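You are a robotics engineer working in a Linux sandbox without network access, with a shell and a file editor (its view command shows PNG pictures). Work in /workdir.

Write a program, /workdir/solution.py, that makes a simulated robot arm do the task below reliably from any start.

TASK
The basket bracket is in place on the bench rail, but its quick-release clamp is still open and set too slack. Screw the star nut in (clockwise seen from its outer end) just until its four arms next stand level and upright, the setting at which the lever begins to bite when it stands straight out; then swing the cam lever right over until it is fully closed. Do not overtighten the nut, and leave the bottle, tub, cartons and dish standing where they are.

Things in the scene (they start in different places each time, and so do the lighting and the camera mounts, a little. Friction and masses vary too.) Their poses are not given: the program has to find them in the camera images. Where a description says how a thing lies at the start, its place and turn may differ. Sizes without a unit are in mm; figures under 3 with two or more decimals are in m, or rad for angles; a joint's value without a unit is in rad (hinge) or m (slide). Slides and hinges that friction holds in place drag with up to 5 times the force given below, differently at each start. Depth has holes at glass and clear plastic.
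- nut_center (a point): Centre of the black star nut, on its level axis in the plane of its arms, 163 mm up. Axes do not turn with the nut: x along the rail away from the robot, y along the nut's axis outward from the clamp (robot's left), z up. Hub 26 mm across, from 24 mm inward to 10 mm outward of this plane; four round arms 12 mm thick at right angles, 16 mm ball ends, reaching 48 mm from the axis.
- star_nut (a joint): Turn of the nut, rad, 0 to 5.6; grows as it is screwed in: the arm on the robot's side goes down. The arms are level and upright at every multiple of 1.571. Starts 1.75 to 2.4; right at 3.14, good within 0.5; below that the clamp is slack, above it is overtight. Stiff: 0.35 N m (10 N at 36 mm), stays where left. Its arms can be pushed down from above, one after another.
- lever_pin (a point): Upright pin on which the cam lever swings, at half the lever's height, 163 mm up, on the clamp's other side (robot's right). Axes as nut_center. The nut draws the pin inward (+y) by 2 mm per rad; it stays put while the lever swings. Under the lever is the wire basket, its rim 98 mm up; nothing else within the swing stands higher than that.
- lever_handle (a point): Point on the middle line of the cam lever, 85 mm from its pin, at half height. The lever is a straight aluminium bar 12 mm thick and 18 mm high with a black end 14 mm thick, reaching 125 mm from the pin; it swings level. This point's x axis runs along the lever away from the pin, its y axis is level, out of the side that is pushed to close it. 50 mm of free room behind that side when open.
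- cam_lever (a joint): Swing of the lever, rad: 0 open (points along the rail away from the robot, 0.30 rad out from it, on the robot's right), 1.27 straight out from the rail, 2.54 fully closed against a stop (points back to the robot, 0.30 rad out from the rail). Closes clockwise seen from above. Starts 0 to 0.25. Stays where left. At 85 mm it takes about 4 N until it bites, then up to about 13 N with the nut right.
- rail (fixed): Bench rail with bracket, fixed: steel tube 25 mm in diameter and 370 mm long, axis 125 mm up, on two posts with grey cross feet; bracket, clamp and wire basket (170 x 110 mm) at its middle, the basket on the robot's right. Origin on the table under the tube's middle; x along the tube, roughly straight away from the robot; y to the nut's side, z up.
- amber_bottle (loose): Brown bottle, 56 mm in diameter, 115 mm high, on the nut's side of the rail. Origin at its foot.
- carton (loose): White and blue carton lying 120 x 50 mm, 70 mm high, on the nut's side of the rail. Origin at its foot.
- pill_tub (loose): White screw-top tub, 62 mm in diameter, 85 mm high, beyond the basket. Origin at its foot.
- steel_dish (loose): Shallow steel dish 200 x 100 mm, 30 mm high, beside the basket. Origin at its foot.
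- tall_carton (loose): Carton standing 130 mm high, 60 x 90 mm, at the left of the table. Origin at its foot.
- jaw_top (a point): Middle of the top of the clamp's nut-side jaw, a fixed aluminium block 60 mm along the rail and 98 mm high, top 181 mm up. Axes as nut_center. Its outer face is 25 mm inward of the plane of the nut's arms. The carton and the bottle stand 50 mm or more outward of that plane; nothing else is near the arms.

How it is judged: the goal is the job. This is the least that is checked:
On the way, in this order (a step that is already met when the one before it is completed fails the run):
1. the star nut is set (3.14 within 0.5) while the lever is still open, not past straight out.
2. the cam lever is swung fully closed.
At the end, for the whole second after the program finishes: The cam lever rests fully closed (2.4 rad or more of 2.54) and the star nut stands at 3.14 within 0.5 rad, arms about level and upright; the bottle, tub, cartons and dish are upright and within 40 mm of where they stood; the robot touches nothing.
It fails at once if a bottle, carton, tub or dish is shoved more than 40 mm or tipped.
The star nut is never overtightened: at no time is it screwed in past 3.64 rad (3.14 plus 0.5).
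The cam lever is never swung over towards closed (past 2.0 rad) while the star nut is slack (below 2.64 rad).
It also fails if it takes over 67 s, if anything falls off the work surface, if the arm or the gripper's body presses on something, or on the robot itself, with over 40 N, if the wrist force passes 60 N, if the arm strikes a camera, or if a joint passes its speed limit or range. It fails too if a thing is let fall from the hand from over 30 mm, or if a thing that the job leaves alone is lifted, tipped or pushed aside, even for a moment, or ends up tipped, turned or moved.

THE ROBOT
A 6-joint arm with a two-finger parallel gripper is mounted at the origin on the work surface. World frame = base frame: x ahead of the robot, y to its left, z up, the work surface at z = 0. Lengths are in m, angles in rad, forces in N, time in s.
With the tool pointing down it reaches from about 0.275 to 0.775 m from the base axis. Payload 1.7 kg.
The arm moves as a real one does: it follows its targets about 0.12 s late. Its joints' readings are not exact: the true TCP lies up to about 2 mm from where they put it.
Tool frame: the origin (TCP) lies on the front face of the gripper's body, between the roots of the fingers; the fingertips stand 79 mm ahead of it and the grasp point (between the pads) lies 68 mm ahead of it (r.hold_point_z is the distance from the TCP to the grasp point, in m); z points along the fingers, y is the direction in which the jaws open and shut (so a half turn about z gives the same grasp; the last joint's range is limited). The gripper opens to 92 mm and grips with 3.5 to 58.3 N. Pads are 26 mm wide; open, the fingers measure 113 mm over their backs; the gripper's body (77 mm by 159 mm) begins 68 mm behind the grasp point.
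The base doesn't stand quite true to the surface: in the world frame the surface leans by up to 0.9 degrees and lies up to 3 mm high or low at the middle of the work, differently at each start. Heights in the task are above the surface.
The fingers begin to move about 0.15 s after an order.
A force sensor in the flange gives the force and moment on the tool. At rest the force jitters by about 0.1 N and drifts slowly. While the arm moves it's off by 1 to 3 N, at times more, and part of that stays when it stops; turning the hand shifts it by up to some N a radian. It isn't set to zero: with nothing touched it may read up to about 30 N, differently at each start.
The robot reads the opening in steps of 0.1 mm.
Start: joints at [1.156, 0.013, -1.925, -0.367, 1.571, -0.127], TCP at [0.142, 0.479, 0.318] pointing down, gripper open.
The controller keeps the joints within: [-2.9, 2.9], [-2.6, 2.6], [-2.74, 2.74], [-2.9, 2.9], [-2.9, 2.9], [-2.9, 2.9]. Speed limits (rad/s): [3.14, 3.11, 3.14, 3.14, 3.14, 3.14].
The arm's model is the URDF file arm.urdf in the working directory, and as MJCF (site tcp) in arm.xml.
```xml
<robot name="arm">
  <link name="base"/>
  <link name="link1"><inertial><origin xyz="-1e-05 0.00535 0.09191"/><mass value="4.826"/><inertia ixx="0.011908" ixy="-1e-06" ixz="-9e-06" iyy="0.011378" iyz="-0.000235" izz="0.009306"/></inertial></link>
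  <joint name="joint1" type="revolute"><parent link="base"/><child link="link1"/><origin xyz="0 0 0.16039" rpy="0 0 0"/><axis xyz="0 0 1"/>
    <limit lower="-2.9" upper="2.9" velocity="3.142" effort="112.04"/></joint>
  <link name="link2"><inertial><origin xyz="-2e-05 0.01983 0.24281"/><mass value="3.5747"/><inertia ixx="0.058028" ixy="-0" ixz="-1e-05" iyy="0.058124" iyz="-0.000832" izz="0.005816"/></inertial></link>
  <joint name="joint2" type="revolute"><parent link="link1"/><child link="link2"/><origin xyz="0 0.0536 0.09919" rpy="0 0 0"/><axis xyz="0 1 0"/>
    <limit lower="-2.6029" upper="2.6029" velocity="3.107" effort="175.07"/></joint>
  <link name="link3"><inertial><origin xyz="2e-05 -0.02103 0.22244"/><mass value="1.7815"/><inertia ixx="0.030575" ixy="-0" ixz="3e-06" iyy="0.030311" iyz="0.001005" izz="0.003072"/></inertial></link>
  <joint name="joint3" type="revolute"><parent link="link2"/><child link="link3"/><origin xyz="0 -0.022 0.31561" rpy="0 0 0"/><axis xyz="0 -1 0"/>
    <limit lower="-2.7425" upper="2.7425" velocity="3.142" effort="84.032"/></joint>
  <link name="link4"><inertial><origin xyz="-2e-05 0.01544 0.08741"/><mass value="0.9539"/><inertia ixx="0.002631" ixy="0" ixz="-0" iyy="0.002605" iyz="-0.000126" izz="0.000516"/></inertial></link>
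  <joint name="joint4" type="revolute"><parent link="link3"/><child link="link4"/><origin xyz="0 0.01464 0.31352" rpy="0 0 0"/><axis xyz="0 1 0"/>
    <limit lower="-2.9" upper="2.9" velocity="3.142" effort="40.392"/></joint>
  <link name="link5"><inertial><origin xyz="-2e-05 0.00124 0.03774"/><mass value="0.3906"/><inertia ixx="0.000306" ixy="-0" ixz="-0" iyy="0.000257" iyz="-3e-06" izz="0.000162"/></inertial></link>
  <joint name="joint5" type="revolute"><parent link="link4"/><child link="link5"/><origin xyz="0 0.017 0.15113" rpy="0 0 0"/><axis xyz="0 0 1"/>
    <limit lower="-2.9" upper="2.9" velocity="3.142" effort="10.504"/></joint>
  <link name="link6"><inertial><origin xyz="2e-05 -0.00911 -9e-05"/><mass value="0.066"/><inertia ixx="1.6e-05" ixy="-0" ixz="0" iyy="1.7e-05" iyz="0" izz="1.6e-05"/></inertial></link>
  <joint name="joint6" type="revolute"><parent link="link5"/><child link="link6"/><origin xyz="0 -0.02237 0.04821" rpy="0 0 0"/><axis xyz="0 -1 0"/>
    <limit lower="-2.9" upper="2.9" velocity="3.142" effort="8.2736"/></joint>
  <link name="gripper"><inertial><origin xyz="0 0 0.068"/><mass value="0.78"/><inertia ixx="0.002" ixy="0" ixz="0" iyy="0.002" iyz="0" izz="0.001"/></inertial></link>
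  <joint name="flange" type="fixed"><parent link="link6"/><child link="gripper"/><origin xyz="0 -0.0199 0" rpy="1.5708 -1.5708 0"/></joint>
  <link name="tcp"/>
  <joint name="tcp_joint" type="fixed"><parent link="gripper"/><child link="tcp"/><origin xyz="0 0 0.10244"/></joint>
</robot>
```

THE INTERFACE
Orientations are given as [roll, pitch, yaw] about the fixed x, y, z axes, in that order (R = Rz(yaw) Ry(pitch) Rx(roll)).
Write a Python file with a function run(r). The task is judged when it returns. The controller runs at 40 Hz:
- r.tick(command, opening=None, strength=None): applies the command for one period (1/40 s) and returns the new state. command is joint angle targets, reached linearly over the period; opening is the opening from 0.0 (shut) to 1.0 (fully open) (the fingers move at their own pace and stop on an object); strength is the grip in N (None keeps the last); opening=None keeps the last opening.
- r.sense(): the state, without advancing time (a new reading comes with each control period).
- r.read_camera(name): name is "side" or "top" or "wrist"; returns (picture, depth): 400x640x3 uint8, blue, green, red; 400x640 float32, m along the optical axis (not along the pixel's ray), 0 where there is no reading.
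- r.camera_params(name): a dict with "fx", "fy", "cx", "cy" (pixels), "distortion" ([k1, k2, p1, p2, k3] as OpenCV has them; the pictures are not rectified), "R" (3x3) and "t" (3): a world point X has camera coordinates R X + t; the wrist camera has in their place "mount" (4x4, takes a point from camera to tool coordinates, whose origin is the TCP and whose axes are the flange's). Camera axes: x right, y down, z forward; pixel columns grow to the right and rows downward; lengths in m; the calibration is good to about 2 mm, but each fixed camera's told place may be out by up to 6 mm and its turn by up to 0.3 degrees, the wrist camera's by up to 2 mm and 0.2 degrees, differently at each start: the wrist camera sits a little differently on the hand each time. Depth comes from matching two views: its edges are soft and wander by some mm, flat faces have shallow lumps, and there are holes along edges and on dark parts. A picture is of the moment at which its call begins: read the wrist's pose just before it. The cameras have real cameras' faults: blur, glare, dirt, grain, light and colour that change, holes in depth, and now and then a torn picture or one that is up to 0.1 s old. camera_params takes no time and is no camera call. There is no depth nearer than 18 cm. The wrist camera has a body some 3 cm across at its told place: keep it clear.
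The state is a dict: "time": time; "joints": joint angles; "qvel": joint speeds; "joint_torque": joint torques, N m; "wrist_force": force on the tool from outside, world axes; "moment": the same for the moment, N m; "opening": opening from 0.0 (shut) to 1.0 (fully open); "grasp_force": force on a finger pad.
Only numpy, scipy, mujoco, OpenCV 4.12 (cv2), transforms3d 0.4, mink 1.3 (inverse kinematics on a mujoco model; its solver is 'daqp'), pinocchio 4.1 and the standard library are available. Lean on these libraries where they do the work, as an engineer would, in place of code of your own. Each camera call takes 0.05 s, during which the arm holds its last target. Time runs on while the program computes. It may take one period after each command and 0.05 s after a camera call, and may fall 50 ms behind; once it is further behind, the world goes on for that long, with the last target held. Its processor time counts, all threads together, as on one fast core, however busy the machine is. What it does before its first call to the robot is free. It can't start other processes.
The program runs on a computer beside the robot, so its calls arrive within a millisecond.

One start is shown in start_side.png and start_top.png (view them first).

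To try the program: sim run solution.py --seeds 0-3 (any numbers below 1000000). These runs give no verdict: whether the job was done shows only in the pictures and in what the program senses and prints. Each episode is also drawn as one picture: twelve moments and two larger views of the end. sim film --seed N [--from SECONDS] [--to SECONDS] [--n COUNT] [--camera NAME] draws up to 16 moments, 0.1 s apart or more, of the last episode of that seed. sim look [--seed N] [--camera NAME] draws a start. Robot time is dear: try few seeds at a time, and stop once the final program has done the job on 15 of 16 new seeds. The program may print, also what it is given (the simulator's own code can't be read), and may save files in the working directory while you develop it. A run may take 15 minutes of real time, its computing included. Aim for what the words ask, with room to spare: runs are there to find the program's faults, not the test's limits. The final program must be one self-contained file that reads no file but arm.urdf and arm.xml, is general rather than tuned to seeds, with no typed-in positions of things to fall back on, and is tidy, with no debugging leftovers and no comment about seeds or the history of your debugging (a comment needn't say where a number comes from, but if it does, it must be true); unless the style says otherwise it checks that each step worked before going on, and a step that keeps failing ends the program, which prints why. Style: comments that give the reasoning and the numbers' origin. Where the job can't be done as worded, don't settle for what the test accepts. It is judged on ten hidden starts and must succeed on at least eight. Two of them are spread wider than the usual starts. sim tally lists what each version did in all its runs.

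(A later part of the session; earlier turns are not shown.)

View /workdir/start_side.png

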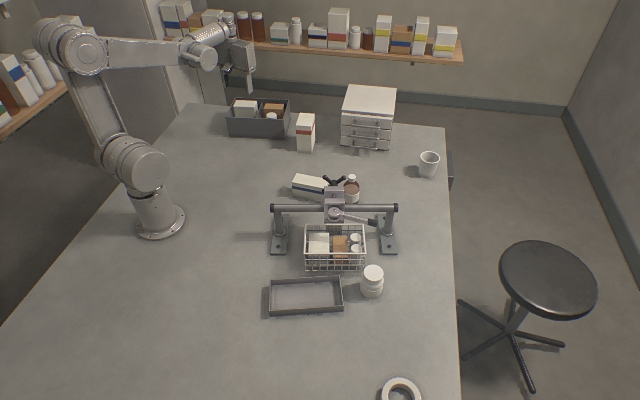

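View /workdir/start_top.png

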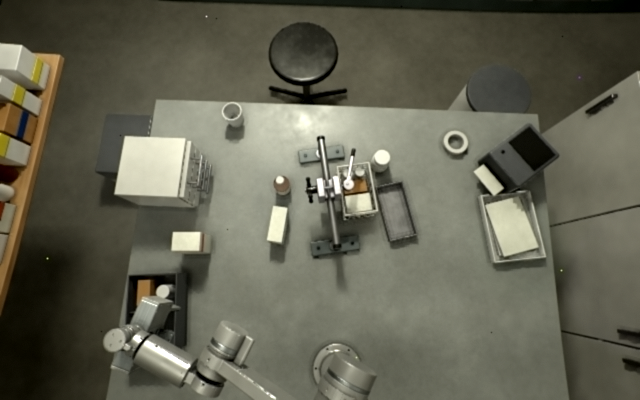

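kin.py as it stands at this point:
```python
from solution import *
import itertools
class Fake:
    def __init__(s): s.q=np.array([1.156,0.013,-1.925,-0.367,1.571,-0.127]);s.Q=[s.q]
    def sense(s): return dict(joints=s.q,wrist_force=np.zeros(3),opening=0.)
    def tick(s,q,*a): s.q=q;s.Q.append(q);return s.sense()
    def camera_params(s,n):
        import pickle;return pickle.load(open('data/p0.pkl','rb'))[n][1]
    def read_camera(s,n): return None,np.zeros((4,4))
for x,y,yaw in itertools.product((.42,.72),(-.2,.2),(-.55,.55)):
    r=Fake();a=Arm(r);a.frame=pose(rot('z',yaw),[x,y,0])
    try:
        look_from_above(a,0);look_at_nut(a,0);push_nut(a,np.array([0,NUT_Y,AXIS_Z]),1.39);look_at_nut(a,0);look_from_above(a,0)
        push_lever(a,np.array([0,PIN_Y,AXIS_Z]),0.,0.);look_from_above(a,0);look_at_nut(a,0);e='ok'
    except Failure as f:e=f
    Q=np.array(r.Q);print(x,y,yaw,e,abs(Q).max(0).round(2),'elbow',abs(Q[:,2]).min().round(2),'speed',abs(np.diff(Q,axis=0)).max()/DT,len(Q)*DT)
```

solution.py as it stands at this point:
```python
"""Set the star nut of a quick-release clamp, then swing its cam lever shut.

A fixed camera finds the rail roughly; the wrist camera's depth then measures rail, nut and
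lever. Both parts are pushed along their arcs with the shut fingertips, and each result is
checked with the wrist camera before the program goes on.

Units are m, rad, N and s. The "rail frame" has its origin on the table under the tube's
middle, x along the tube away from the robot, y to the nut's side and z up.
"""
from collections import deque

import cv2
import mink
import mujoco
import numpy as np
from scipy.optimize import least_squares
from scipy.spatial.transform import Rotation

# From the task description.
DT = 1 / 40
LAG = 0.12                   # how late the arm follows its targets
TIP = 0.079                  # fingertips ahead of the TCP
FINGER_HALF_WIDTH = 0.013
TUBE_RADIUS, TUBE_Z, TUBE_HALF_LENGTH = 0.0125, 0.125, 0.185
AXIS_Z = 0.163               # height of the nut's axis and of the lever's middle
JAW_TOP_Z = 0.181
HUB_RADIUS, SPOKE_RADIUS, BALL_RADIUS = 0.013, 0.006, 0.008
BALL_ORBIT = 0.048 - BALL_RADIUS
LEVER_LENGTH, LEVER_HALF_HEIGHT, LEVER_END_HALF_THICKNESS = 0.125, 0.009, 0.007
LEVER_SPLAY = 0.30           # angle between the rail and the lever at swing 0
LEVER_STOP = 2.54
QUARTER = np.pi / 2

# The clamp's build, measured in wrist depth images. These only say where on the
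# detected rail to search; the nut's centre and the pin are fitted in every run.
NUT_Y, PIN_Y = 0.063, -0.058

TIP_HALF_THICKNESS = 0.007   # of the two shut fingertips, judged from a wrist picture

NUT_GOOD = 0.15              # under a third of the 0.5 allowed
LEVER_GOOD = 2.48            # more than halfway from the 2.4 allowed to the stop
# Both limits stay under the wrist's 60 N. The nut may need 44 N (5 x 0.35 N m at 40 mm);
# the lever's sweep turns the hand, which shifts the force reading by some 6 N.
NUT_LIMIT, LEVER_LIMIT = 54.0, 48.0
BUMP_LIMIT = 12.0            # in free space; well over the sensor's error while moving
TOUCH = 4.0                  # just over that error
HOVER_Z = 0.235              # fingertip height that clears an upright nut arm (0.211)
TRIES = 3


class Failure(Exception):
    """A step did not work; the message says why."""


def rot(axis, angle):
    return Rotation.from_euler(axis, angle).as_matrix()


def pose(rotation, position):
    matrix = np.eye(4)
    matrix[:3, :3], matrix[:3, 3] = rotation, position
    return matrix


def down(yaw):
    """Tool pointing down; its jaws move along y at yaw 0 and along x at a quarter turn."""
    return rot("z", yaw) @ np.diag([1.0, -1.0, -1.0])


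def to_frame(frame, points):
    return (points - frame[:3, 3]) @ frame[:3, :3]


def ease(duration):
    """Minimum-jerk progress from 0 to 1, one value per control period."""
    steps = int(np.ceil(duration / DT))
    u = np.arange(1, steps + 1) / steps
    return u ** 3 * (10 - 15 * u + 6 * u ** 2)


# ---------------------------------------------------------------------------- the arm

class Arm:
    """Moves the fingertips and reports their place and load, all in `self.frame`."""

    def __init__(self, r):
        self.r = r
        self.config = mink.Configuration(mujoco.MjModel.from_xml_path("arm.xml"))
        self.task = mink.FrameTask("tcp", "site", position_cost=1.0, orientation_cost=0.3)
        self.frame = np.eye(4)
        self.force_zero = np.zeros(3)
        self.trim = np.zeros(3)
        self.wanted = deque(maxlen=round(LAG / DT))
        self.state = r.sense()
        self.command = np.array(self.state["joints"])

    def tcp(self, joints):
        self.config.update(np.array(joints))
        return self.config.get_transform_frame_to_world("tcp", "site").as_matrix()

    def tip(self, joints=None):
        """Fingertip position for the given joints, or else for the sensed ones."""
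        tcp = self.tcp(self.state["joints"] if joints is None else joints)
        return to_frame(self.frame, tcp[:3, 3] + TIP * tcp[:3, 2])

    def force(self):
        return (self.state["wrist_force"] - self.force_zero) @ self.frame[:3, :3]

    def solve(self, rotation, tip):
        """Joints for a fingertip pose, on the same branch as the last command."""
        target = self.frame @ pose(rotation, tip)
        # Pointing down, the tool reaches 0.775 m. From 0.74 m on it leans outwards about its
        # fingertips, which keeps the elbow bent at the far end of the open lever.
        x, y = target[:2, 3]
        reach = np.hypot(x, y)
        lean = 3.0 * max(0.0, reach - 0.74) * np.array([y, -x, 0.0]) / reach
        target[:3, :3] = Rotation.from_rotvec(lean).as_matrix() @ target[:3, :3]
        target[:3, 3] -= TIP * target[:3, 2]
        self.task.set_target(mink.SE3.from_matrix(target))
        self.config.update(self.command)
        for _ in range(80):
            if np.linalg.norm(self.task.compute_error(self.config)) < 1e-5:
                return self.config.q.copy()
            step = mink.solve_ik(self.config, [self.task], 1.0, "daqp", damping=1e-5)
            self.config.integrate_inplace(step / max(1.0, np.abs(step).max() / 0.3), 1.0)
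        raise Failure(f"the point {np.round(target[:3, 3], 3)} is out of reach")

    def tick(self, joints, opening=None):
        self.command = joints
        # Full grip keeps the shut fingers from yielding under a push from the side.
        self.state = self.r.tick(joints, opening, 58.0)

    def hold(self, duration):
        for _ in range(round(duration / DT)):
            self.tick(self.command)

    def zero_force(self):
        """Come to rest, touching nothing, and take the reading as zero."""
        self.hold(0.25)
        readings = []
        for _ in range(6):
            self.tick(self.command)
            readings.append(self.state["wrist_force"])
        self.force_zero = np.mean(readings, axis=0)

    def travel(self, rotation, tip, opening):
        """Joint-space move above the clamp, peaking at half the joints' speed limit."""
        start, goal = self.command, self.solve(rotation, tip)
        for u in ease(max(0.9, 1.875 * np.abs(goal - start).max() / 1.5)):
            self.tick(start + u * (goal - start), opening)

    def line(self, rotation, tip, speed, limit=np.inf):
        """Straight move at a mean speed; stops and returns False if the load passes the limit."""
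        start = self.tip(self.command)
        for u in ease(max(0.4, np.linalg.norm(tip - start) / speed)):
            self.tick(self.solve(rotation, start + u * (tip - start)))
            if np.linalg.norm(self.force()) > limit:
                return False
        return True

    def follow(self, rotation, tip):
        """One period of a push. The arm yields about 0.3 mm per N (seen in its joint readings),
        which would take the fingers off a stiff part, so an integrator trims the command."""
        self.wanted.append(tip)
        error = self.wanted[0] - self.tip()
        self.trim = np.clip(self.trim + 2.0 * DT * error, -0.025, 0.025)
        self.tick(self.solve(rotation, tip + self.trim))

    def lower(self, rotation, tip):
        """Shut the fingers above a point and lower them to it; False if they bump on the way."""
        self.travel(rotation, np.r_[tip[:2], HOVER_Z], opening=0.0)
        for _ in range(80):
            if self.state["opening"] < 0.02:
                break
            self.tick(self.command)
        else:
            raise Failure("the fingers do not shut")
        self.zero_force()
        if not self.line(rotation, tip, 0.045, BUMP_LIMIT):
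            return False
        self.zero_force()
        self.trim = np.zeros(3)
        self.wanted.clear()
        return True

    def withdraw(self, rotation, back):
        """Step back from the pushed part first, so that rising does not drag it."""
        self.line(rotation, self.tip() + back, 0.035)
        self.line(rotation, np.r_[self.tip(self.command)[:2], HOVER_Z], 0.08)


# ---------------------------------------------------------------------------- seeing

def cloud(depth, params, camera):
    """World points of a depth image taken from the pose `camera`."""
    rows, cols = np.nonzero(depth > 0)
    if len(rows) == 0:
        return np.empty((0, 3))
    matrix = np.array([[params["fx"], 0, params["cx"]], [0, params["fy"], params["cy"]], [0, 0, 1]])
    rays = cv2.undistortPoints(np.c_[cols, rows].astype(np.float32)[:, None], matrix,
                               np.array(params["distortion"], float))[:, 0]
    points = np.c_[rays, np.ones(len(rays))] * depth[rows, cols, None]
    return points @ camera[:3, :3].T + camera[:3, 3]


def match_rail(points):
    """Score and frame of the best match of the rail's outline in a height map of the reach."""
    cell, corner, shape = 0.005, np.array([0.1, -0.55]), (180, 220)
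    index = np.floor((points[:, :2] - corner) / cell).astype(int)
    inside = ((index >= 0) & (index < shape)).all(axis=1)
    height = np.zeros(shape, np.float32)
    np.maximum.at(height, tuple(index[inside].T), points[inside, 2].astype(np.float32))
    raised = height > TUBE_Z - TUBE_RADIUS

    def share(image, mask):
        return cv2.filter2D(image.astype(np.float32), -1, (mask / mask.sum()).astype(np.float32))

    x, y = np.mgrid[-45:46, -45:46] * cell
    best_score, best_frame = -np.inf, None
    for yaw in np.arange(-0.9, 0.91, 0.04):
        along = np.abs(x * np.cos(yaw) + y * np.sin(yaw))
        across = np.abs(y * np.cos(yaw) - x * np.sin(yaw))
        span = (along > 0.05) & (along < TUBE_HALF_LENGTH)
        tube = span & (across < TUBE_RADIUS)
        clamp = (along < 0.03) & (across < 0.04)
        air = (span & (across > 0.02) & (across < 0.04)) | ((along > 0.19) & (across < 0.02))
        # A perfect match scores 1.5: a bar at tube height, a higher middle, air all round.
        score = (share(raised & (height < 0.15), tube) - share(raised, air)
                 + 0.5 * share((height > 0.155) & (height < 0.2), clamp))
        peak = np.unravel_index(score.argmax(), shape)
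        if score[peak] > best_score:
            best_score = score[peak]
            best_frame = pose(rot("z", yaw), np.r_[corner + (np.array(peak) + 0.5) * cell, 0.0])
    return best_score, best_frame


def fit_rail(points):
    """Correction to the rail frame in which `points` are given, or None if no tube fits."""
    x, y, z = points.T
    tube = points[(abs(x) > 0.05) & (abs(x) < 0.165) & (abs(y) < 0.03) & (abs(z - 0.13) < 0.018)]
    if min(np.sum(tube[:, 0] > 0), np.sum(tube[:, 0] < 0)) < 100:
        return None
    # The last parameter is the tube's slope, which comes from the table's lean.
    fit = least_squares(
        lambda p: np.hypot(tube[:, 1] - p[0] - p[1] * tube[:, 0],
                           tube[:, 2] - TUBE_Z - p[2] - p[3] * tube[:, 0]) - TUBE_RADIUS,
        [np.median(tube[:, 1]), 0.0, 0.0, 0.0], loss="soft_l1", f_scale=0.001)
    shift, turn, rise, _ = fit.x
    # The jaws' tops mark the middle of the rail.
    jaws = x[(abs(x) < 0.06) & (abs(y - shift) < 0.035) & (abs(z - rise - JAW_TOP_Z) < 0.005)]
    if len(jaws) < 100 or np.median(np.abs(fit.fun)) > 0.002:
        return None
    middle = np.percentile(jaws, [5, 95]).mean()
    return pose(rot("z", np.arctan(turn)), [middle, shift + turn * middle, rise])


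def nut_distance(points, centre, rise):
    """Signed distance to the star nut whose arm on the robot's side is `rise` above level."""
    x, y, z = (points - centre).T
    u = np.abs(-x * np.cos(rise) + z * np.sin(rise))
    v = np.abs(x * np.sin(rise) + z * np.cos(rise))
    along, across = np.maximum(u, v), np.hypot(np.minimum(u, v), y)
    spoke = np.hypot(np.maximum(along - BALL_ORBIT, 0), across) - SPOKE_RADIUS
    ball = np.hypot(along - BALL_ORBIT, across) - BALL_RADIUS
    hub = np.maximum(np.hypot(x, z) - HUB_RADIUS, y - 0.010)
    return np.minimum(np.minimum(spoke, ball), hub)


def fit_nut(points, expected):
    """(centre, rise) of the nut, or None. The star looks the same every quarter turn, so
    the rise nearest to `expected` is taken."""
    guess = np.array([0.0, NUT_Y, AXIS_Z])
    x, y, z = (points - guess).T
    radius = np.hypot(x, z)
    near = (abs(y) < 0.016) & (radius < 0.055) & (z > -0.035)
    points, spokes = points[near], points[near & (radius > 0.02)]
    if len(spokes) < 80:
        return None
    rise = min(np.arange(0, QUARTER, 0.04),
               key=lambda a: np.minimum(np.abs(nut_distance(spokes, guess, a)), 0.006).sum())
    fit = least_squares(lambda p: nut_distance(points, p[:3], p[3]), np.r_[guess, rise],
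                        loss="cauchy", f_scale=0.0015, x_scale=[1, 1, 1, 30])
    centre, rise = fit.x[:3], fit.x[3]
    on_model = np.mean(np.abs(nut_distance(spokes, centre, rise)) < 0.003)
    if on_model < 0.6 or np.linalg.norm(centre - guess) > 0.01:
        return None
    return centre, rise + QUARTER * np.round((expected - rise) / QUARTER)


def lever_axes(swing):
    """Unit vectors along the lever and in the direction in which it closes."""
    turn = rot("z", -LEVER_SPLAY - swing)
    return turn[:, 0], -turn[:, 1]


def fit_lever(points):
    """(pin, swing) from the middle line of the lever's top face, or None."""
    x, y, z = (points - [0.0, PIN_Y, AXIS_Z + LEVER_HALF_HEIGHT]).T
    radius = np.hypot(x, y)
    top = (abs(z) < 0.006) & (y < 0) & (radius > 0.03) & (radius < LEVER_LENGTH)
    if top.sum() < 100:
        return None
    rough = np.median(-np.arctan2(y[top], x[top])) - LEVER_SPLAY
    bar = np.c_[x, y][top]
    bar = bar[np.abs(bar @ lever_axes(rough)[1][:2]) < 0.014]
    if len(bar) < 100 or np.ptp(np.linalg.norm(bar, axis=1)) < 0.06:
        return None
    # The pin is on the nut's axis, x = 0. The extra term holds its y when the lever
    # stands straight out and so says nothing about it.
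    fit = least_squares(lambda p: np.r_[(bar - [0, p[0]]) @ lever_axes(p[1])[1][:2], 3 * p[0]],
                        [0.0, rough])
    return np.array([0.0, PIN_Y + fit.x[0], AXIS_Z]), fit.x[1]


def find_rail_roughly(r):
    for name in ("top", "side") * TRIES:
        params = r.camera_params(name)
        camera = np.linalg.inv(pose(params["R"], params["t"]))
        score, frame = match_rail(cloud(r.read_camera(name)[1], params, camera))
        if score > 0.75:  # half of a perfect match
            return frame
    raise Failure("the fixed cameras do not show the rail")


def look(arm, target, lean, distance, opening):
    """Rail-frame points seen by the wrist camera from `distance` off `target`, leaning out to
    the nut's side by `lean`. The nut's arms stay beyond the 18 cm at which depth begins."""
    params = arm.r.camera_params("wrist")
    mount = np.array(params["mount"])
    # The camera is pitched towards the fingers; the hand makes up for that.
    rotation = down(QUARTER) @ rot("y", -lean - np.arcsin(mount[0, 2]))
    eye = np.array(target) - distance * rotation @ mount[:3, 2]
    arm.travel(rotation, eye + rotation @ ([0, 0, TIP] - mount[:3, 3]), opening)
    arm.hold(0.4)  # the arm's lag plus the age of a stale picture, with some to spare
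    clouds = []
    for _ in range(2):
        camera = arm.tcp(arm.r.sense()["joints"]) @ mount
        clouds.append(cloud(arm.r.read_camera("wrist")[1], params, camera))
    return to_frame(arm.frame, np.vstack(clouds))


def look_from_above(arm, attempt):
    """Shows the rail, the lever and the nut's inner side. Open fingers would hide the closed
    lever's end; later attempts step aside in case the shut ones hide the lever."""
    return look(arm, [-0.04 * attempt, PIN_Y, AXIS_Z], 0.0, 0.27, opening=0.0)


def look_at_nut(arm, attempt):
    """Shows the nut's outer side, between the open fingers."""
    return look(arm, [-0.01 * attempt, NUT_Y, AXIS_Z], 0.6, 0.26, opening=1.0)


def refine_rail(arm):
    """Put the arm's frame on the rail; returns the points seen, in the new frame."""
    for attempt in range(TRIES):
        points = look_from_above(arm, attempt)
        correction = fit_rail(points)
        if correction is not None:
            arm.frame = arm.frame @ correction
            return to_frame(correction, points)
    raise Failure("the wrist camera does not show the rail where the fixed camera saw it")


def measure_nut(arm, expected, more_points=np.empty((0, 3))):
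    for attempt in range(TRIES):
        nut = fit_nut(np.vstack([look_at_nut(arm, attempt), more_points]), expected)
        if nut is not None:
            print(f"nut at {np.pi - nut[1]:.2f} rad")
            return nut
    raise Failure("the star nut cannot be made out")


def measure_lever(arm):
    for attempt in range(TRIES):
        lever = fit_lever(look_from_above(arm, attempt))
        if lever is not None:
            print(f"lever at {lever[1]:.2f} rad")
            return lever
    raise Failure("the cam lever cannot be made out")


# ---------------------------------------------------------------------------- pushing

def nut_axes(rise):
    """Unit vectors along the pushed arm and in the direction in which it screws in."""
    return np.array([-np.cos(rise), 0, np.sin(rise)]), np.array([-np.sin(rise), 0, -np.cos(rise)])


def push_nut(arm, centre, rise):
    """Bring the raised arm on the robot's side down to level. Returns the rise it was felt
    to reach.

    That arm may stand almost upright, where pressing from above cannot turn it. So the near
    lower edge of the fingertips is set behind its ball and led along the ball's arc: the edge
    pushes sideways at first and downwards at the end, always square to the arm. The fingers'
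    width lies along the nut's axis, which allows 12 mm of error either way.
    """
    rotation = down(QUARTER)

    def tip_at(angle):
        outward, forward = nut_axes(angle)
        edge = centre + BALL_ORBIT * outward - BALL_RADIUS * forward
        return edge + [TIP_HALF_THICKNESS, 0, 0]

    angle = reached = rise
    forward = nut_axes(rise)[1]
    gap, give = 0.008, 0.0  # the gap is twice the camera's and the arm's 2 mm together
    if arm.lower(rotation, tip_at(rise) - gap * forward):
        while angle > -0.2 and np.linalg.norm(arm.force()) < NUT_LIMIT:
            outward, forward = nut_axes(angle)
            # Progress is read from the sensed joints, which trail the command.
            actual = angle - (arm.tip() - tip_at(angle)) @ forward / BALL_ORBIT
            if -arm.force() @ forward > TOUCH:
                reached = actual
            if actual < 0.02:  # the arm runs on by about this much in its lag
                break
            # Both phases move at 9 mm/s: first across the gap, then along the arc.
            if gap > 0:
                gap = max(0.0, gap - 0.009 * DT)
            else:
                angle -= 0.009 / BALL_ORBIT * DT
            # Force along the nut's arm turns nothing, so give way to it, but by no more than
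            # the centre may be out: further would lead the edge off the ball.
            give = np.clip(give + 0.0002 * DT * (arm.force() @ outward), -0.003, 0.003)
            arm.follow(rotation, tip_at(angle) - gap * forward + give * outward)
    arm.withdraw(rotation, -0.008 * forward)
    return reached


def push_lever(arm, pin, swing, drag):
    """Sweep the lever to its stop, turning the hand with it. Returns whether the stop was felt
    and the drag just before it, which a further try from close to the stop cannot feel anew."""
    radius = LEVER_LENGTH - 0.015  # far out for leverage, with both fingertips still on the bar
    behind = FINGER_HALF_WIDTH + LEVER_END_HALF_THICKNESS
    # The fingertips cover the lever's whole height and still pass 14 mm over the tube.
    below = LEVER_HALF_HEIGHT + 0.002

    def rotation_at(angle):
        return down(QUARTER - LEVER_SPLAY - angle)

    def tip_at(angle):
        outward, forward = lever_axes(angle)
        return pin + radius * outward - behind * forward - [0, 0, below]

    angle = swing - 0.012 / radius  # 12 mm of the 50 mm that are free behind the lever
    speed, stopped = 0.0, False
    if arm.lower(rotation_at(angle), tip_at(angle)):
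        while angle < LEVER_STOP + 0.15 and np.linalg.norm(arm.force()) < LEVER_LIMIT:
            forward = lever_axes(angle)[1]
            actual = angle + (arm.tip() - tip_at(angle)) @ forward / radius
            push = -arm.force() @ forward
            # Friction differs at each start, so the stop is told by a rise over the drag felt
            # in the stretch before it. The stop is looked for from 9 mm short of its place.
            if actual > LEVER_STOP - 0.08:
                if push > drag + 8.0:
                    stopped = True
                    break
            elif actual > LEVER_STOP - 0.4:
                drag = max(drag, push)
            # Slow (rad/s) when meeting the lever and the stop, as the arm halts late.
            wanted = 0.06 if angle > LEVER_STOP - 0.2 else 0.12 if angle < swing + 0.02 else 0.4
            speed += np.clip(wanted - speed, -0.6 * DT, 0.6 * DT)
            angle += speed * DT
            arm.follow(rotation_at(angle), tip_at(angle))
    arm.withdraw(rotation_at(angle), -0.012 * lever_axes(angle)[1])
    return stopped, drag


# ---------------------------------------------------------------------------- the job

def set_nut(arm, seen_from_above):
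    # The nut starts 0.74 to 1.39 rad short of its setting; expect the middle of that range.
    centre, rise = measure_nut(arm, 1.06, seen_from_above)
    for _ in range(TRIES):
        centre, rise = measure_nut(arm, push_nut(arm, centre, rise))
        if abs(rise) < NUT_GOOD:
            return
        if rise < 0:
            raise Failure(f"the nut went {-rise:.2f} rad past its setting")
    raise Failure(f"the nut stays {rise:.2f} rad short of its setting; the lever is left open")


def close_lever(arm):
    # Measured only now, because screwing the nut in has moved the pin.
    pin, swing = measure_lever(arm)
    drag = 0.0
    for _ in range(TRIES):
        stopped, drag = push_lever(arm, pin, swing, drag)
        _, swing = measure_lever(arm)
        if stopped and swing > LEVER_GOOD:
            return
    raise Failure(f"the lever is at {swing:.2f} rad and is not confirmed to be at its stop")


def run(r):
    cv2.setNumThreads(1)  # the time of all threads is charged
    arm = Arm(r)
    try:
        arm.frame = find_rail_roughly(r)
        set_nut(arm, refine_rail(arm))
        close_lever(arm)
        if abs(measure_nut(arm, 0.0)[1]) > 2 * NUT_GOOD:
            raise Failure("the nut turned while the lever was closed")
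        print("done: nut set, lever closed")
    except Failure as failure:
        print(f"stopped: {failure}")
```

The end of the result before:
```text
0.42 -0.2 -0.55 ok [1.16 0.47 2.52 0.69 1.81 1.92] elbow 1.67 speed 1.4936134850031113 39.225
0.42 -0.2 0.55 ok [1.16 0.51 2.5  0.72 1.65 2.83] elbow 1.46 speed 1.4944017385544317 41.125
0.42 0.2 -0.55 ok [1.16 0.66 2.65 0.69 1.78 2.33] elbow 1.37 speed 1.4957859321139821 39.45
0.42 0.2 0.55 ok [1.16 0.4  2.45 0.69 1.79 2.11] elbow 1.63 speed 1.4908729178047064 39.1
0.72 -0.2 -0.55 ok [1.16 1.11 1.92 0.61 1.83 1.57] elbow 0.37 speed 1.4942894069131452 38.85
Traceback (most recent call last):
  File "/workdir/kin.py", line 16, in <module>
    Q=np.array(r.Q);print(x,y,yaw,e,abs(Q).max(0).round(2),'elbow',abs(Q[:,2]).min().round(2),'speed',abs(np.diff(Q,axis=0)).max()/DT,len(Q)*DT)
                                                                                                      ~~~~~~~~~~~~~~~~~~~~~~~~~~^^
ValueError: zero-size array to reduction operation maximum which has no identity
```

```bash
cd /workdir; sed -i 's/itertools.product((.42,.72),(-.2,.2)/itertools.product((.68,.70),(-.17,0,.17)/; s/Q=np.array(r.Q)/Q=np.array(r.Q+r.Q[-1:])/' kin.py; python kin.py
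```

```text
0.68 -0.17 -0.55 ok [1.16 0.97 1.92 0.61 1.83 1.56] elbow 0.57 speed 1.4984844835523603 38.85
0.68 -0.17 0.55 the point [ 0.723 -0.263  0.336] is out of reach [1.16 0.01 1.92 0.37 1.57 0.13] elbow 1.92 speed 0.0 0.05
0.68 0 -0.55 ok [1.16 1.03 1.95 0.64 1.82 1.81] elbow 0.28 speed 1.4962841285310002 40.85
0.68 0 0.55 ok [1.16 1.05 1.92 0.56 1.75 2.39] elbow 0.46 speed 1.49092272894074 41.1
0.68 0.17 -0.55 the point [0.728 0.272 0.325] is out of reach [1.16 0.34 1.92 0.49 1.79 1.02] elbow 1.59 speed 1.4896850032795106 1.925
0.68 0.17 0.55 ok [1.16 1.08 1.92 0.59 1.79 2.16] elbow 0.62 speed 1.496282847360435 39.175000000000004
0.7 -0.17 -0.55 ok [1.16 1.02 1.92 0.58 1.83 1.55] elbow 0.36 speed 1.497116859626093 39.225
0.7 -0.17 0.55 the point [ 0.739 -0.262  0.336] is out of reach [1.16 0.01 1.92 0.37 1.57 0.13] elbow 1.92 speed 0.0 0.05
0.7 0 -0.55 the point [0.752 0.103 0.324] is out of reach [1.16 0.41 1.92 0.37 1.82 1.3 ] elbow 1.45 speed 1.4823881558147178 2.275
0.7 0 0.55 the point [ 0.747 -0.095  0.335] is out of reach [1.16 0.01 1.92 0.37 1.57 0.13] elbow 1.92 speed 0.0 0.05
0.7 0.17 -0.55 the point [0.744 0.27  0.325] is out of reach [1.16 0.4  1.92 0.46 1.79 1.02] elbow 1.5 speed 1.4890197889340984 1.925
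0.7 0.17 0.55 ok [1.16 1.15 1.92 0.63 1.79 2.16] elbow 0.42 speed 1.4970636469414789 39.675000000000004
```

```bash
cd /workdir; python - <<'E'
s=open('solution.py').read()
def R(a,b):
    global s
    assert s.count(a)==1,a
    s=s.replace(a,b)
R('''        # Pointing down, the tool reaches 0.775 m. From 0.74 m on it leans outwards about its
        # fingertips, which keeps the elbow bent at the far end of the open lever.
        x, y = target[:2, 3]
''','''        # Pointing down, the tool reaches 0.775 m. Once the wrist is 0.73 m out, the hand leans
        # about its fingertips to bring the wrist nearer, which keeps the elbow bent.
        x, y = target[:2, 3] - HAND_LENGTH * target[:2, 2]
''')
R("3.0 * max(0.0, reach - 0.74)","3.5 * max(0.0, reach - 0.73)")
R("# The clamp's build,","HAND_LENGTH = TIP + 0.122    # from the last joint to the fingertips, from arm.xml\n\n# The clamp's build,")
open('solution.py','w').write(s)
E
sed -i 's/(.68,.70)/(.68,.71)/' kin.py; python kin.py
```

```text
0.68 -0.17 -0.55 ok [1.16 0.95 1.92 0.61 1.83 1.56] elbow 0.8 speed 1.4984844835523603 38.85
0.68 -0.17 0.55 ok [1.16 1.14 1.92 0.83 1.73 2.6 ] elbow 0.71 speed 1.495721614441221 40.650000000000006
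0.68 0 -0.55 ok [1.16 0.86 1.95 0.64 1.82 1.81] elbow 0.74 speed 1.4962841285310002 38.900000000000006
0.68 0 0.55 ok [1.16 1.03 1.92 0.72 1.76 2.39] elbow 0.72 speed 1.4925630349941876 40.125
0.68 0.17 -0.55 ok [1.16 0.87 1.92 0.63 1.79 2.12] elbow 0.7 speed 1.4909137057055144 38.975
0.68 0.17 0.55 ok [1.16 1.06 1.92 0.75 1.79 2.16] elbow 0.76 speed 1.4976079947494458 39.175000000000004
0.71 -0.17 -0.55 ok [1.16 1.03 1.92 0.72 1.83 1.54] elbow 0.8 speed 1.4970589323575911 38.825
0.71 -0.17 0.55 ok [1.16 1.27 1.92 0.9  1.74 2.59] elbow 0.66 speed 1.4993108167359104 40.175000000000004
0.71 0 -0.55 ok [1.16 0.92 1.92 0.61 1.82 1.81] elbow 0.75 speed 1.4977502989734015 38.575
0.71 0 0.55 ok [1.16 1.14 1.92 0.82 1.77 2.39] elbow 0.74 speed 1.4988732363815505 39.575
0.71 0.17 -0.55 ok [1.16 0.91 1.92 0.6  1.79 2.11] elbow 0.7 speed 1.4967592378907923 38.5
0.71 0.17 0.55 ok [1.16 1.17 1.92 0.85 1.8  2.17] elbow 0.76 speed 1.4996459567276688 39.175000000000004
```

```bash
cd /workdir; sim run solution.py --seeds 100-107 | grep -v printed
```

```text
seed 100: ran (37.26 s, 1.41 s of it while the program computed)
  peaks (forces smoothed over 0.04 s; joint_speed as a share of its limit): {'wrist_N': 29.69, 'joint_speed': 0.46}
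    nut at 2.37 rad
    nut at 3.15 rad
    lever at 0.15 rad
    lever at 2.54 rad
    nut at 3.15 rad
    done: nut set, lever closed
seed 101: ran (37.95 s, 0.55 s of it while the program computed)
  peaks (forces smoothed over 0.04 s; joint_speed as a share of its limit): {'wrist_N': 27.42, 'joint_speed': 0.46}
    nut at 1.96 rad
    nut at 3.10 rad
    lever at 0.23 rad
    lever at 2.54 rad
    nut at 3.09 rad
    done: nut set, lever closed
seed 102: ran (36.98 s, 0.62 s of it while the program computed)
  peaks (forces smoothed over 0.04 s; joint_speed as a share of its limit): {'wrist_N': 29.3, 'joint_speed': 0.46}
    nut at 2.20 rad
    nut at 3.20 rad
    lever at 0.12 rad
    lever at 2.55 rad
    nut at 3.20 rad
    done: nut set, lever closed
seed 103: ran (37.8 s, 1.23 s of it while the program computed)
  peaks (forces smoothed over 0.04 s; joint_speed as a share of its limit): {'wrist_N': 26.83, 'joint_speed': 0.46}
    nut at 2.31 rad
    nut at 3.17 rad
    lever at 0.03 rad
    lever at 2.55 rad
    nut at 3.17 rad
    done: nut set, lever closed
seed 104: ran (37.91 s, 0.61 s of it while the program computed)
  peaks (forces smoothed over 0.04 s; joint_speed as a share of its limit): {'wrist_N': 28.61, 'joint_speed': 0.47}
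    nut at 1.99 rad
    nut at 3.13 rad
    lever at 0.19 rad
    lever at 2.54 rad
    nut at 3.13 rad
    done: nut set, lever closed
seed 105: ran (38.75 s, 1.2 s of it while the program computed)
  peaks (forces smoothed over 0.04 s; joint_speed as a share of its limit): {'wrist_N': 32.55, 'joint_speed': 0.46}
    nut at 2.00 rad
    nut at 3.16 rad
    lever at 0.05 rad
    lever at 2.54 rad
    nut at 3.17 rad
    done: nut set, lever closed
seed 106: ran (36.63 s, 0.5 s of it while the program computed)
  peaks (forces smoothed over 0.04 s; joint_speed as a share of its limit): {'wrist_N': 28.7, 'joint_speed': 0.47}
    nut at 2.38 rad
    nut at 3.13 rad
    lever at 0.04 rad
    lever at 2.55 rad
    nut at 3.13 rad
    done: nut set, lever closed
seed 107: ran (37.98 s, 0.57 s of it while the program computed)
  peaks (forces smoothed over 0.04 s; joint_speed as a share of its limit): {'wrist_N': 30.69, 'joint_speed': 0.46}
    nut at 2.06 rad
    nut at 3.15 rad
    lever at 0.03 rad
    lever at 2.55 rad
    nut at 3.15 rad
    done: nut set, lever closed
seed 100 drawn, picture: /workdir/pics/film_18_100.png
seed 101 drawn, picture: /workdir/pics/film_18_101.png
seed 102 drawn, picture: /workdir/pics/film_18_102.png
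seed 103 drawn, picture: /workdir/pics/film_18_103.png
seed 104 drawn, picture: /workdir/pics/film_18_104.png
seed 105 drawn, picture: /workdir/pics/film_18_105.png
seed 106 drawn, picture: /workdir/pics/film_18_106.png
seed 107 drawn, picture: /workdir/pics/film_18_107.png
8 run
```

```bash
cd /workdir; sim run solution.py --seeds 108-115 | grep -v -e printed -e drawn; sim tally
python - <<'E'
import cv2,glob
for k,rg in enumerate((range(100,108),range(108,116))):
    t=[]
    for s in rg:
        im=cv2.imread(glob.glob(f'pics/film_*_{s}.png')[0])
        a=cv2.resize(im[30:200,40:290],(441,300));b=cv2.resize(im[480:650,940:1190],(441,300));c=cv2.resize(im[675:1025,60:560],(428,300))
        t.append(cv2.resize(cv2.hconcat([a,b,c]),(960,220),interpolation=cv2.INTER_AREA))
    cv2.imwrite(f'z{k}.png',cv2.hconcat([cv2.vconcat(t[:4]),cv2.vconcat(t[4:])]))
E
```

View /workdir/z0.png

View /workdir/z1.png

```bash
cd /workdir; sed -n 1,175p solution.py
```

```text
seed 108: ran (40.24 s, 2.24 s of it while the program computed)
  peaks (forces smoothed over 0.04 s; joint_speed as a share of its limit): {'wrist_N': 26.71, 'joint_speed': 0.47}
    nut at 1.92 rad
    nut at 3.17 rad
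    lever at 0.02 rad
    lever at 2.54 rad
    nut at 3.17 rad
    done: nut set, lever closed
seed 109: ran (37.62 s, 0.74 s of it while the program computed)
  peaks (forces smoothed over 0.04 s; joint_speed as a share of its limit): {'wrist_N': 37.26, 'joint_speed': 0.46}
    nut at 2.15 rad
    nut at 3.13 rad
    lever at 0.06 rad
    lever at 2.55 rad
    nut at 3.13 rad
    done: nut set, lever closed
seed 110: ran (39.89 s, 2.07 s of it while the program computed)
  peaks (forces smoothed over 0.04 s; joint_speed as a share of its limit): {'wrist_N': 27.35, 'joint_speed': 0.47}
    nut at 1.92 rad
    nut at 3.13 rad
    lever at 0.21 rad
    lever at 2.55 rad
    nut at 3.14 rad
    done: nut set, lever closed
seed 111: ran (37.45 s, 0.82 s of it while the program computed)
  peaks (forces smoothed over 0.04 s; joint_speed as a share of its limit): {'wrist_N': 29.93, 'joint_speed': 0.47}
    nut at 2.24 rad
    nut at 3.14 rad
    lever at 0.03 rad
    lever at 2.55 rad
    nut at 3.14 rad
    done: nut set, lever closed
seed 112: ran (38.74 s, 0.57 s of it while the program computed)
  peaks (forces smoothed over 0.04 s; joint_speed as a share of its limit): {'wrist_N': 25.14, 'joint_speed': 0.46}
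    nut at 1.81 rad
    nut at 3.14 rad
    lever at 0.13 rad
    lever at 2.54 rad
    nut at 3.14 rad
    done: nut set, lever closed
seed 113: ran (37.16 s, 0.53 s of it while the program computed)
  peaks (forces smoothed over 0.04 s; joint_speed as a share of its limit): {'wrist_N': 31.42, 'joint_speed': 0.47}
    nut at 2.05 rad
    nut at 3.14 rad
    lever at 0.25 rad
    lever at 2.53 rad
    nut at 3.14 rad
    done: nut set, lever closed
seed 114: ran (37.54 s, 0.67 s of it while the program computed)
  peaks (forces smoothed over 0.04 s; joint_speed as a share of its limit): {'wrist_N': 26.72, 'joint_speed': 0.46}
    nut at 2.15 rad
    nut at 3.16 rad
    lever at 0.16 rad
    lever at 2.54 rad
    nut at 3.16 rad
    done: nut set, lever closed
seed 115: ran (39.17 s, 0.82 s of it while the program computed)
  peaks (forces smoothed over 0.04 s; joint_speed as a share of its limit): {'wrist_N': 30.84, 'joint_speed': 0.46}
    nut at 1.74 rad
    nut at 3.19 rad
    lever at 0.03 rad
    lever at 2.54 rad
    nut at 3.19 rad
    done: nut set, lever closed
8 run
version 1, probe0.py: 1 runs, on seeds 0; peak wrist force 0 N, highest fall 0 mm, largest shift of a thing to be left alone 0 mm
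version 2, probe1.py: 3 runs, on seeds 0-2; peak wrist force 2 N, highest fall 0 mm, largest shift of a thing to be left alone 0 mm
version 3, dev.py: 1 runs, on seeds 1; peak wrist force 30 N, highest fall 0 mm, largest shift of a thing to be left alone 0 mm
version 4, dev.py: 5 runs, on seeds 2-6; peak wrist force 31 N, highest fall 0 mm, largest shift of a thing to be left alone 0 mm
version 5, solution.py as it stands: 16 runs, on seeds 100-115; peak wrist force 37 N, highest fall 0 mm, largest shift of a thing to be left alone 0 mm
```

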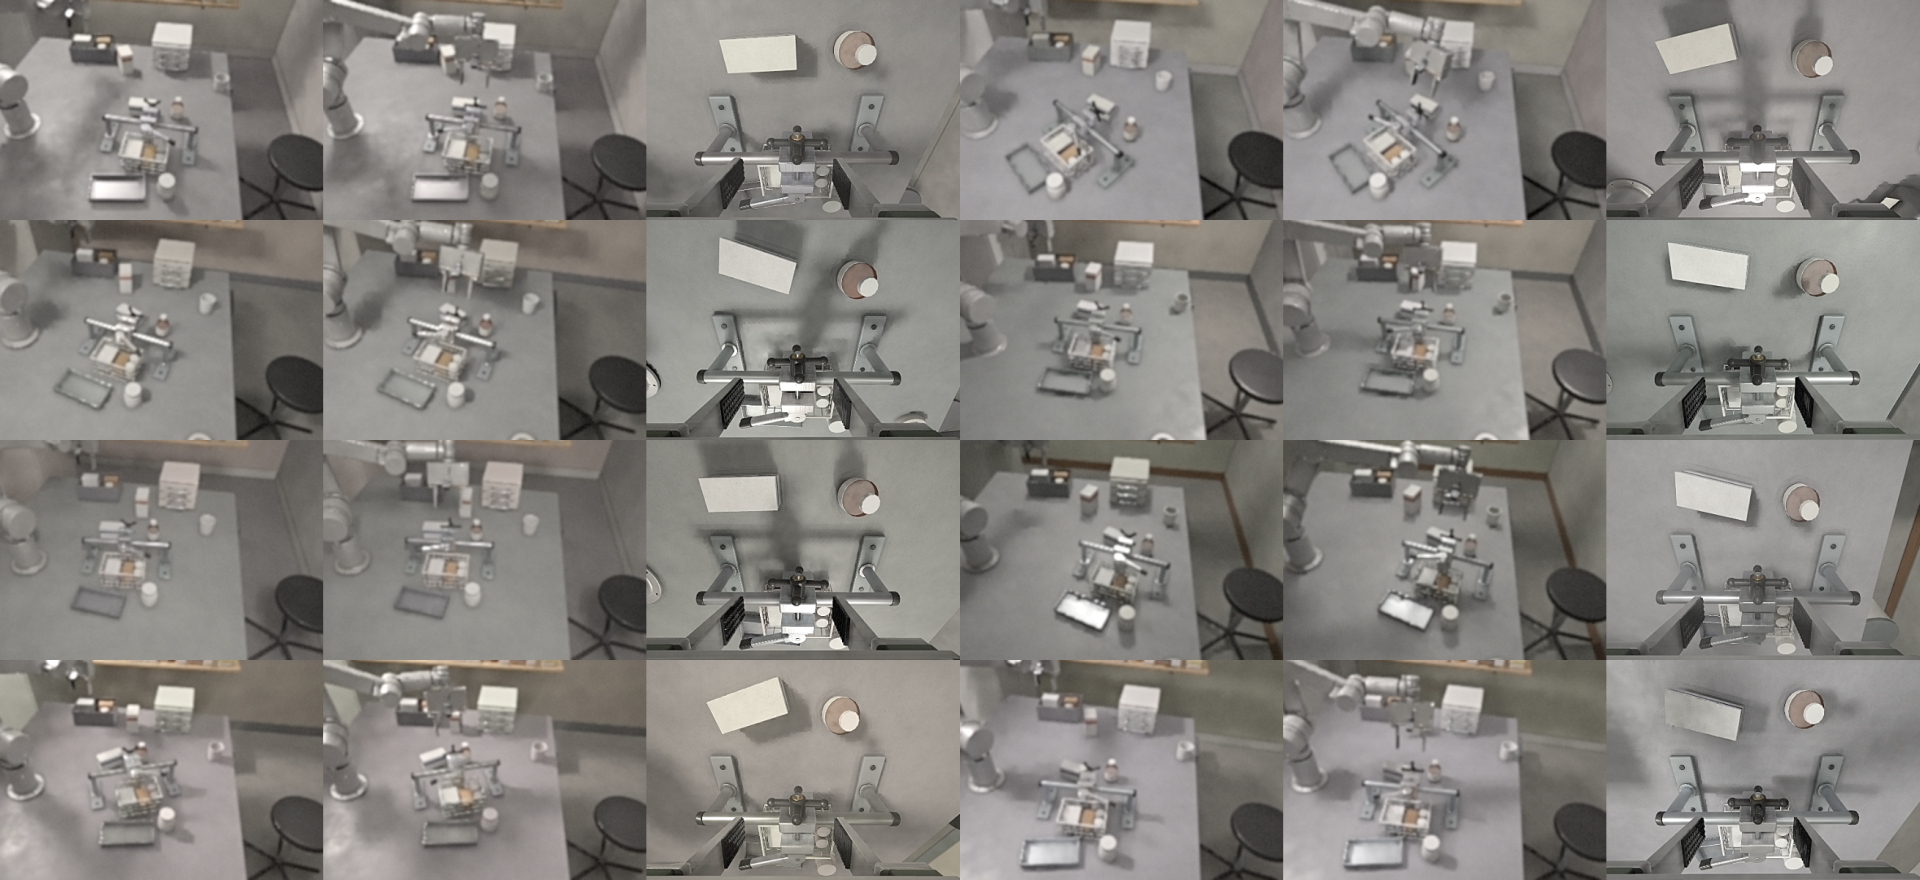

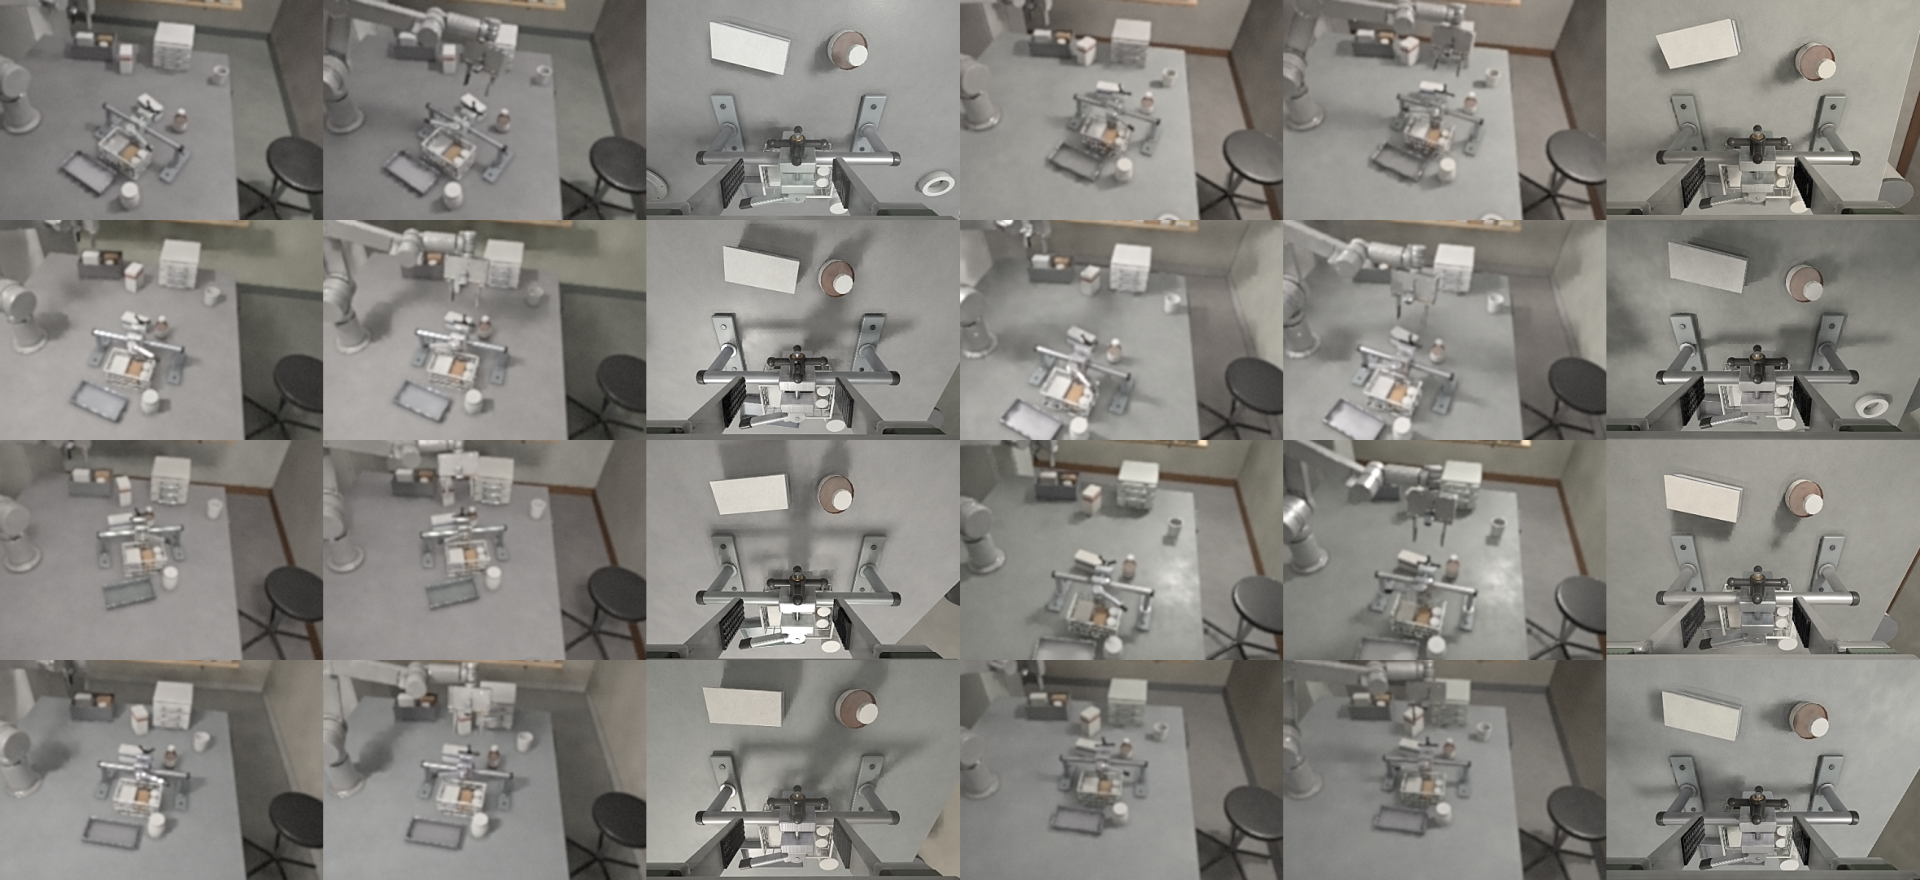

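```text
"""Set the star nut of a quick-release clamp, then swing its cam lever shut.

A fixed camera finds the rail roughly; the wrist camera's depth then measures rail, nut and
lever. Both parts are pushed along their arcs with the shut fingertips, and each result is
checked with the wrist camera before the program goes on.

Units are m, rad, N and s. The "rail frame" has its origin on the table under the tube's
middle, x along the tube away from the robot, y to the nut's side and z up.
"""
from collections import deque

import cv2
import mink
import mujoco
import numpy as np
from scipy.optimize import least_squares
from scipy.spatial.transform import Rotation

# From the task description.
DT = 1 / 40
LAG = 0.12                   # how late the arm follows its targets
TIP = 0.079                  # fingertips ahead of the TCP
FINGER_HALF_WIDTH = 0.013
TUBE_RADIUS, TUBE_Z, TUBE_HALF_LENGTH = 0.0125, 0.125, 0.185
AXIS_Z = 0.163               # height of the nut's axis and of the lever's middle
JAW_TOP_Z = 0.181
HUB_RADIUS, SPOKE_RADIUS, BALL_RADIUS = 0.013, 0.006, 0.008
BALL_ORBIT = 0.048 - BALL_RADIUS
LEVER_LENGTH, LEVER_HALF_HEIGHT, LEVER_END_HALF_THICKNESS = 0.125, 0.009, 0.007
LEVER_SPLAY = 0.30           # angle between the rail and the lever at swing 0
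LEVER_STOP = 2.54
QUARTER = np.pi / 2

HAND_LENGTH = TIP + 0.122    # from the last joint to the fingertips, from arm.xml

# The clamp's build, measured in wrist depth images. These only say where on the
# detected rail to search; the nut's centre and the pin are fitted in every run.
NUT_Y, PIN_Y = 0.063, -0.058

TIP_HALF_THICKNESS = 0.007   # of the two shut fingertips, judged from a wrist picture

NUT_GOOD = 0.15              # under a third of the 0.5 allowed
LEVER_GOOD = 2.48            # more than halfway from the 2.4 allowed to the stop
# Both limits stay under the wrist's 60 N. The nut may need 44 N (5 x 0.35 N m at 40 mm);
# the lever's sweep turns the hand, which shifts the force reading by some 6 N.
NUT_LIMIT, LEVER_LIMIT = 54.0, 48.0
BUMP_LIMIT = 12.0            # in free space; well over the sensor's error while moving
TOUCH = 4.0                  # just over that error
HOVER_Z = 0.235              # fingertip height that clears an upright nut arm (0.211)
TRIES = 3


class Failure(Exception):
    """A step did not work; the message says why."""


def rot(axis, angle):
    return Rotation.from_euler(axis, angle).as_matrix()


def pose(rotation, position):
    matrix = np.eye(4)
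    matrix[:3, :3], matrix[:3, 3] = rotation, position
    return matrix


def down(yaw):
    """Tool pointing down; its jaws move along y at yaw 0 and along x at a quarter turn."""
    return rot("z", yaw) @ np.diag([1.0, -1.0, -1.0])


def to_frame(frame, points):
    return (points - frame[:3, 3]) @ frame[:3, :3]


def ease(duration):
    """Minimum-jerk progress from 0 to 1, one value per control period."""
    steps = int(np.ceil(duration / DT))
    u = np.arange(1, steps + 1) / steps
    return u ** 3 * (10 - 15 * u + 6 * u ** 2)


# ---------------------------------------------------------------------------- the arm

class Arm:
    """Moves the fingertips and reports their place and load, all in `self.frame`."""

    def __init__(self, r):
        self.r = r
        self.config = mink.Configuration(mujoco.MjModel.from_xml_path("arm.xml"))
        self.task = mink.FrameTask("tcp", "site", position_cost=1.0, orientation_cost=0.3)
        self.frame = np.eye(4)
        self.force_zero = np.zeros(3)
        self.trim = np.zeros(3)
        self.wanted = deque(maxlen=round(LAG / DT))
        self.state = r.sense()
        self.command = np.array(self.state["joints"])

    def tcp(self, joints):
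        self.config.update(np.array(joints))
        return self.config.get_transform_frame_to_world("tcp", "site").as_matrix()

    def tip(self, joints=None):
        """Fingertip position for the given joints, or else for the sensed ones."""
        tcp = self.tcp(self.state["joints"] if joints is None else joints)
        return to_frame(self.frame, tcp[:3, 3] + TIP * tcp[:3, 2])

    def force(self):
        return (self.state["wrist_force"] - self.force_zero) @ self.frame[:3, :3]

    def solve(self, rotation, tip):
        """Joints for a fingertip pose, on the same branch as the last command."""
        target = self.frame @ pose(rotation, tip)
        # Pointing down, the tool reaches 0.775 m. Once the wrist is 0.73 m out, the hand leans
        # about its fingertips to bring the wrist nearer, which keeps the elbow bent.
        x, y = target[:2, 3] - HAND_LENGTH * target[:2, 2]
        reach = np.hypot(x, y)
        lean = 3.5 * max(0.0, reach - 0.73) * np.array([y, -x, 0.0]) / reach
        target[:3, :3] = Rotation.from_rotvec(lean).as_matrix() @ target[:3, :3]
        target[:3, 3] -= TIP * target[:3, 2]
        self.task.set_target(mink.SE3.from_matrix(target))
        self.config.update(self.command)
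        for _ in range(80):
            if np.linalg.norm(self.task.compute_error(self.config)) < 1e-5:
                return self.config.q.copy()
            step = mink.solve_ik(self.config, [self.task], 1.0, "daqp", damping=1e-5)
            self.config.integrate_inplace(step / max(1.0, np.abs(step).max() / 0.3), 1.0)
        raise Failure(f"the point {np.round(target[:3, 3], 3)} is out of reach")

    def tick(self, joints, opening=None):
        self.command = joints
        # Full grip keeps the shut fingers from yielding under a push from the side.
        self.state = self.r.tick(joints, opening, 58.0)

    def hold(self, duration):
        for _ in range(round(duration / DT)):
            self.tick(self.command)

    def zero_force(self):
        """Come to rest, touching nothing, and take the reading as zero."""
        self.hold(0.25)
        readings = []
        for _ in range(6):
            self.tick(self.command)
            readings.append(self.state["wrist_force"])
        self.force_zero = np.mean(readings, axis=0)

    def travel(self, rotation, tip, opening):
        """Joint-space move above the clamp, peaking at half the joints' speed limit."""
        start, goal = self.command, self.solve(rotation, tip)
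        for u in ease(max(0.9, 1.875 * np.abs(goal - start).max() / 1.5)):
            self.tick(start + u * (goal - start), opening)

    def line(self, rotation, tip, speed, limit=np.inf):
        """Straight move at a mean speed; stops and returns False if the load passes the limit."""
        start = self.tip(self.command)
        for u in ease(max(0.4, np.linalg.norm(tip - start) / speed)):
            self.tick(self.solve(rotation, start + u * (tip - start)))
            if np.linalg.norm(self.force()) > limit:
                return False
        return True

    def follow(self, rotation, tip):
        """One period of a push. The arm yields about 0.3 mm per N (seen in its joint readings),
        which would take the fingers off a stiff part, so an integrator trims the command."""
        self.wanted.append(tip)
        error = self.wanted[0] - self.tip()
        self.trim = np.clip(self.trim + 2.0 * DT * error, -0.025, 0.025)
        self.tick(self.solve(rotation, tip + self.trim))

    def lower(self, rotation, tip):
        """Shut the fingers above a point and lower them to it; False if they bump on the way."""
        self.travel(rotation, np.r_[tip[:2], HOVER_Z], opening=0.0)
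        for _ in range(80):
            if self.state["opening"] < 0.02:
```

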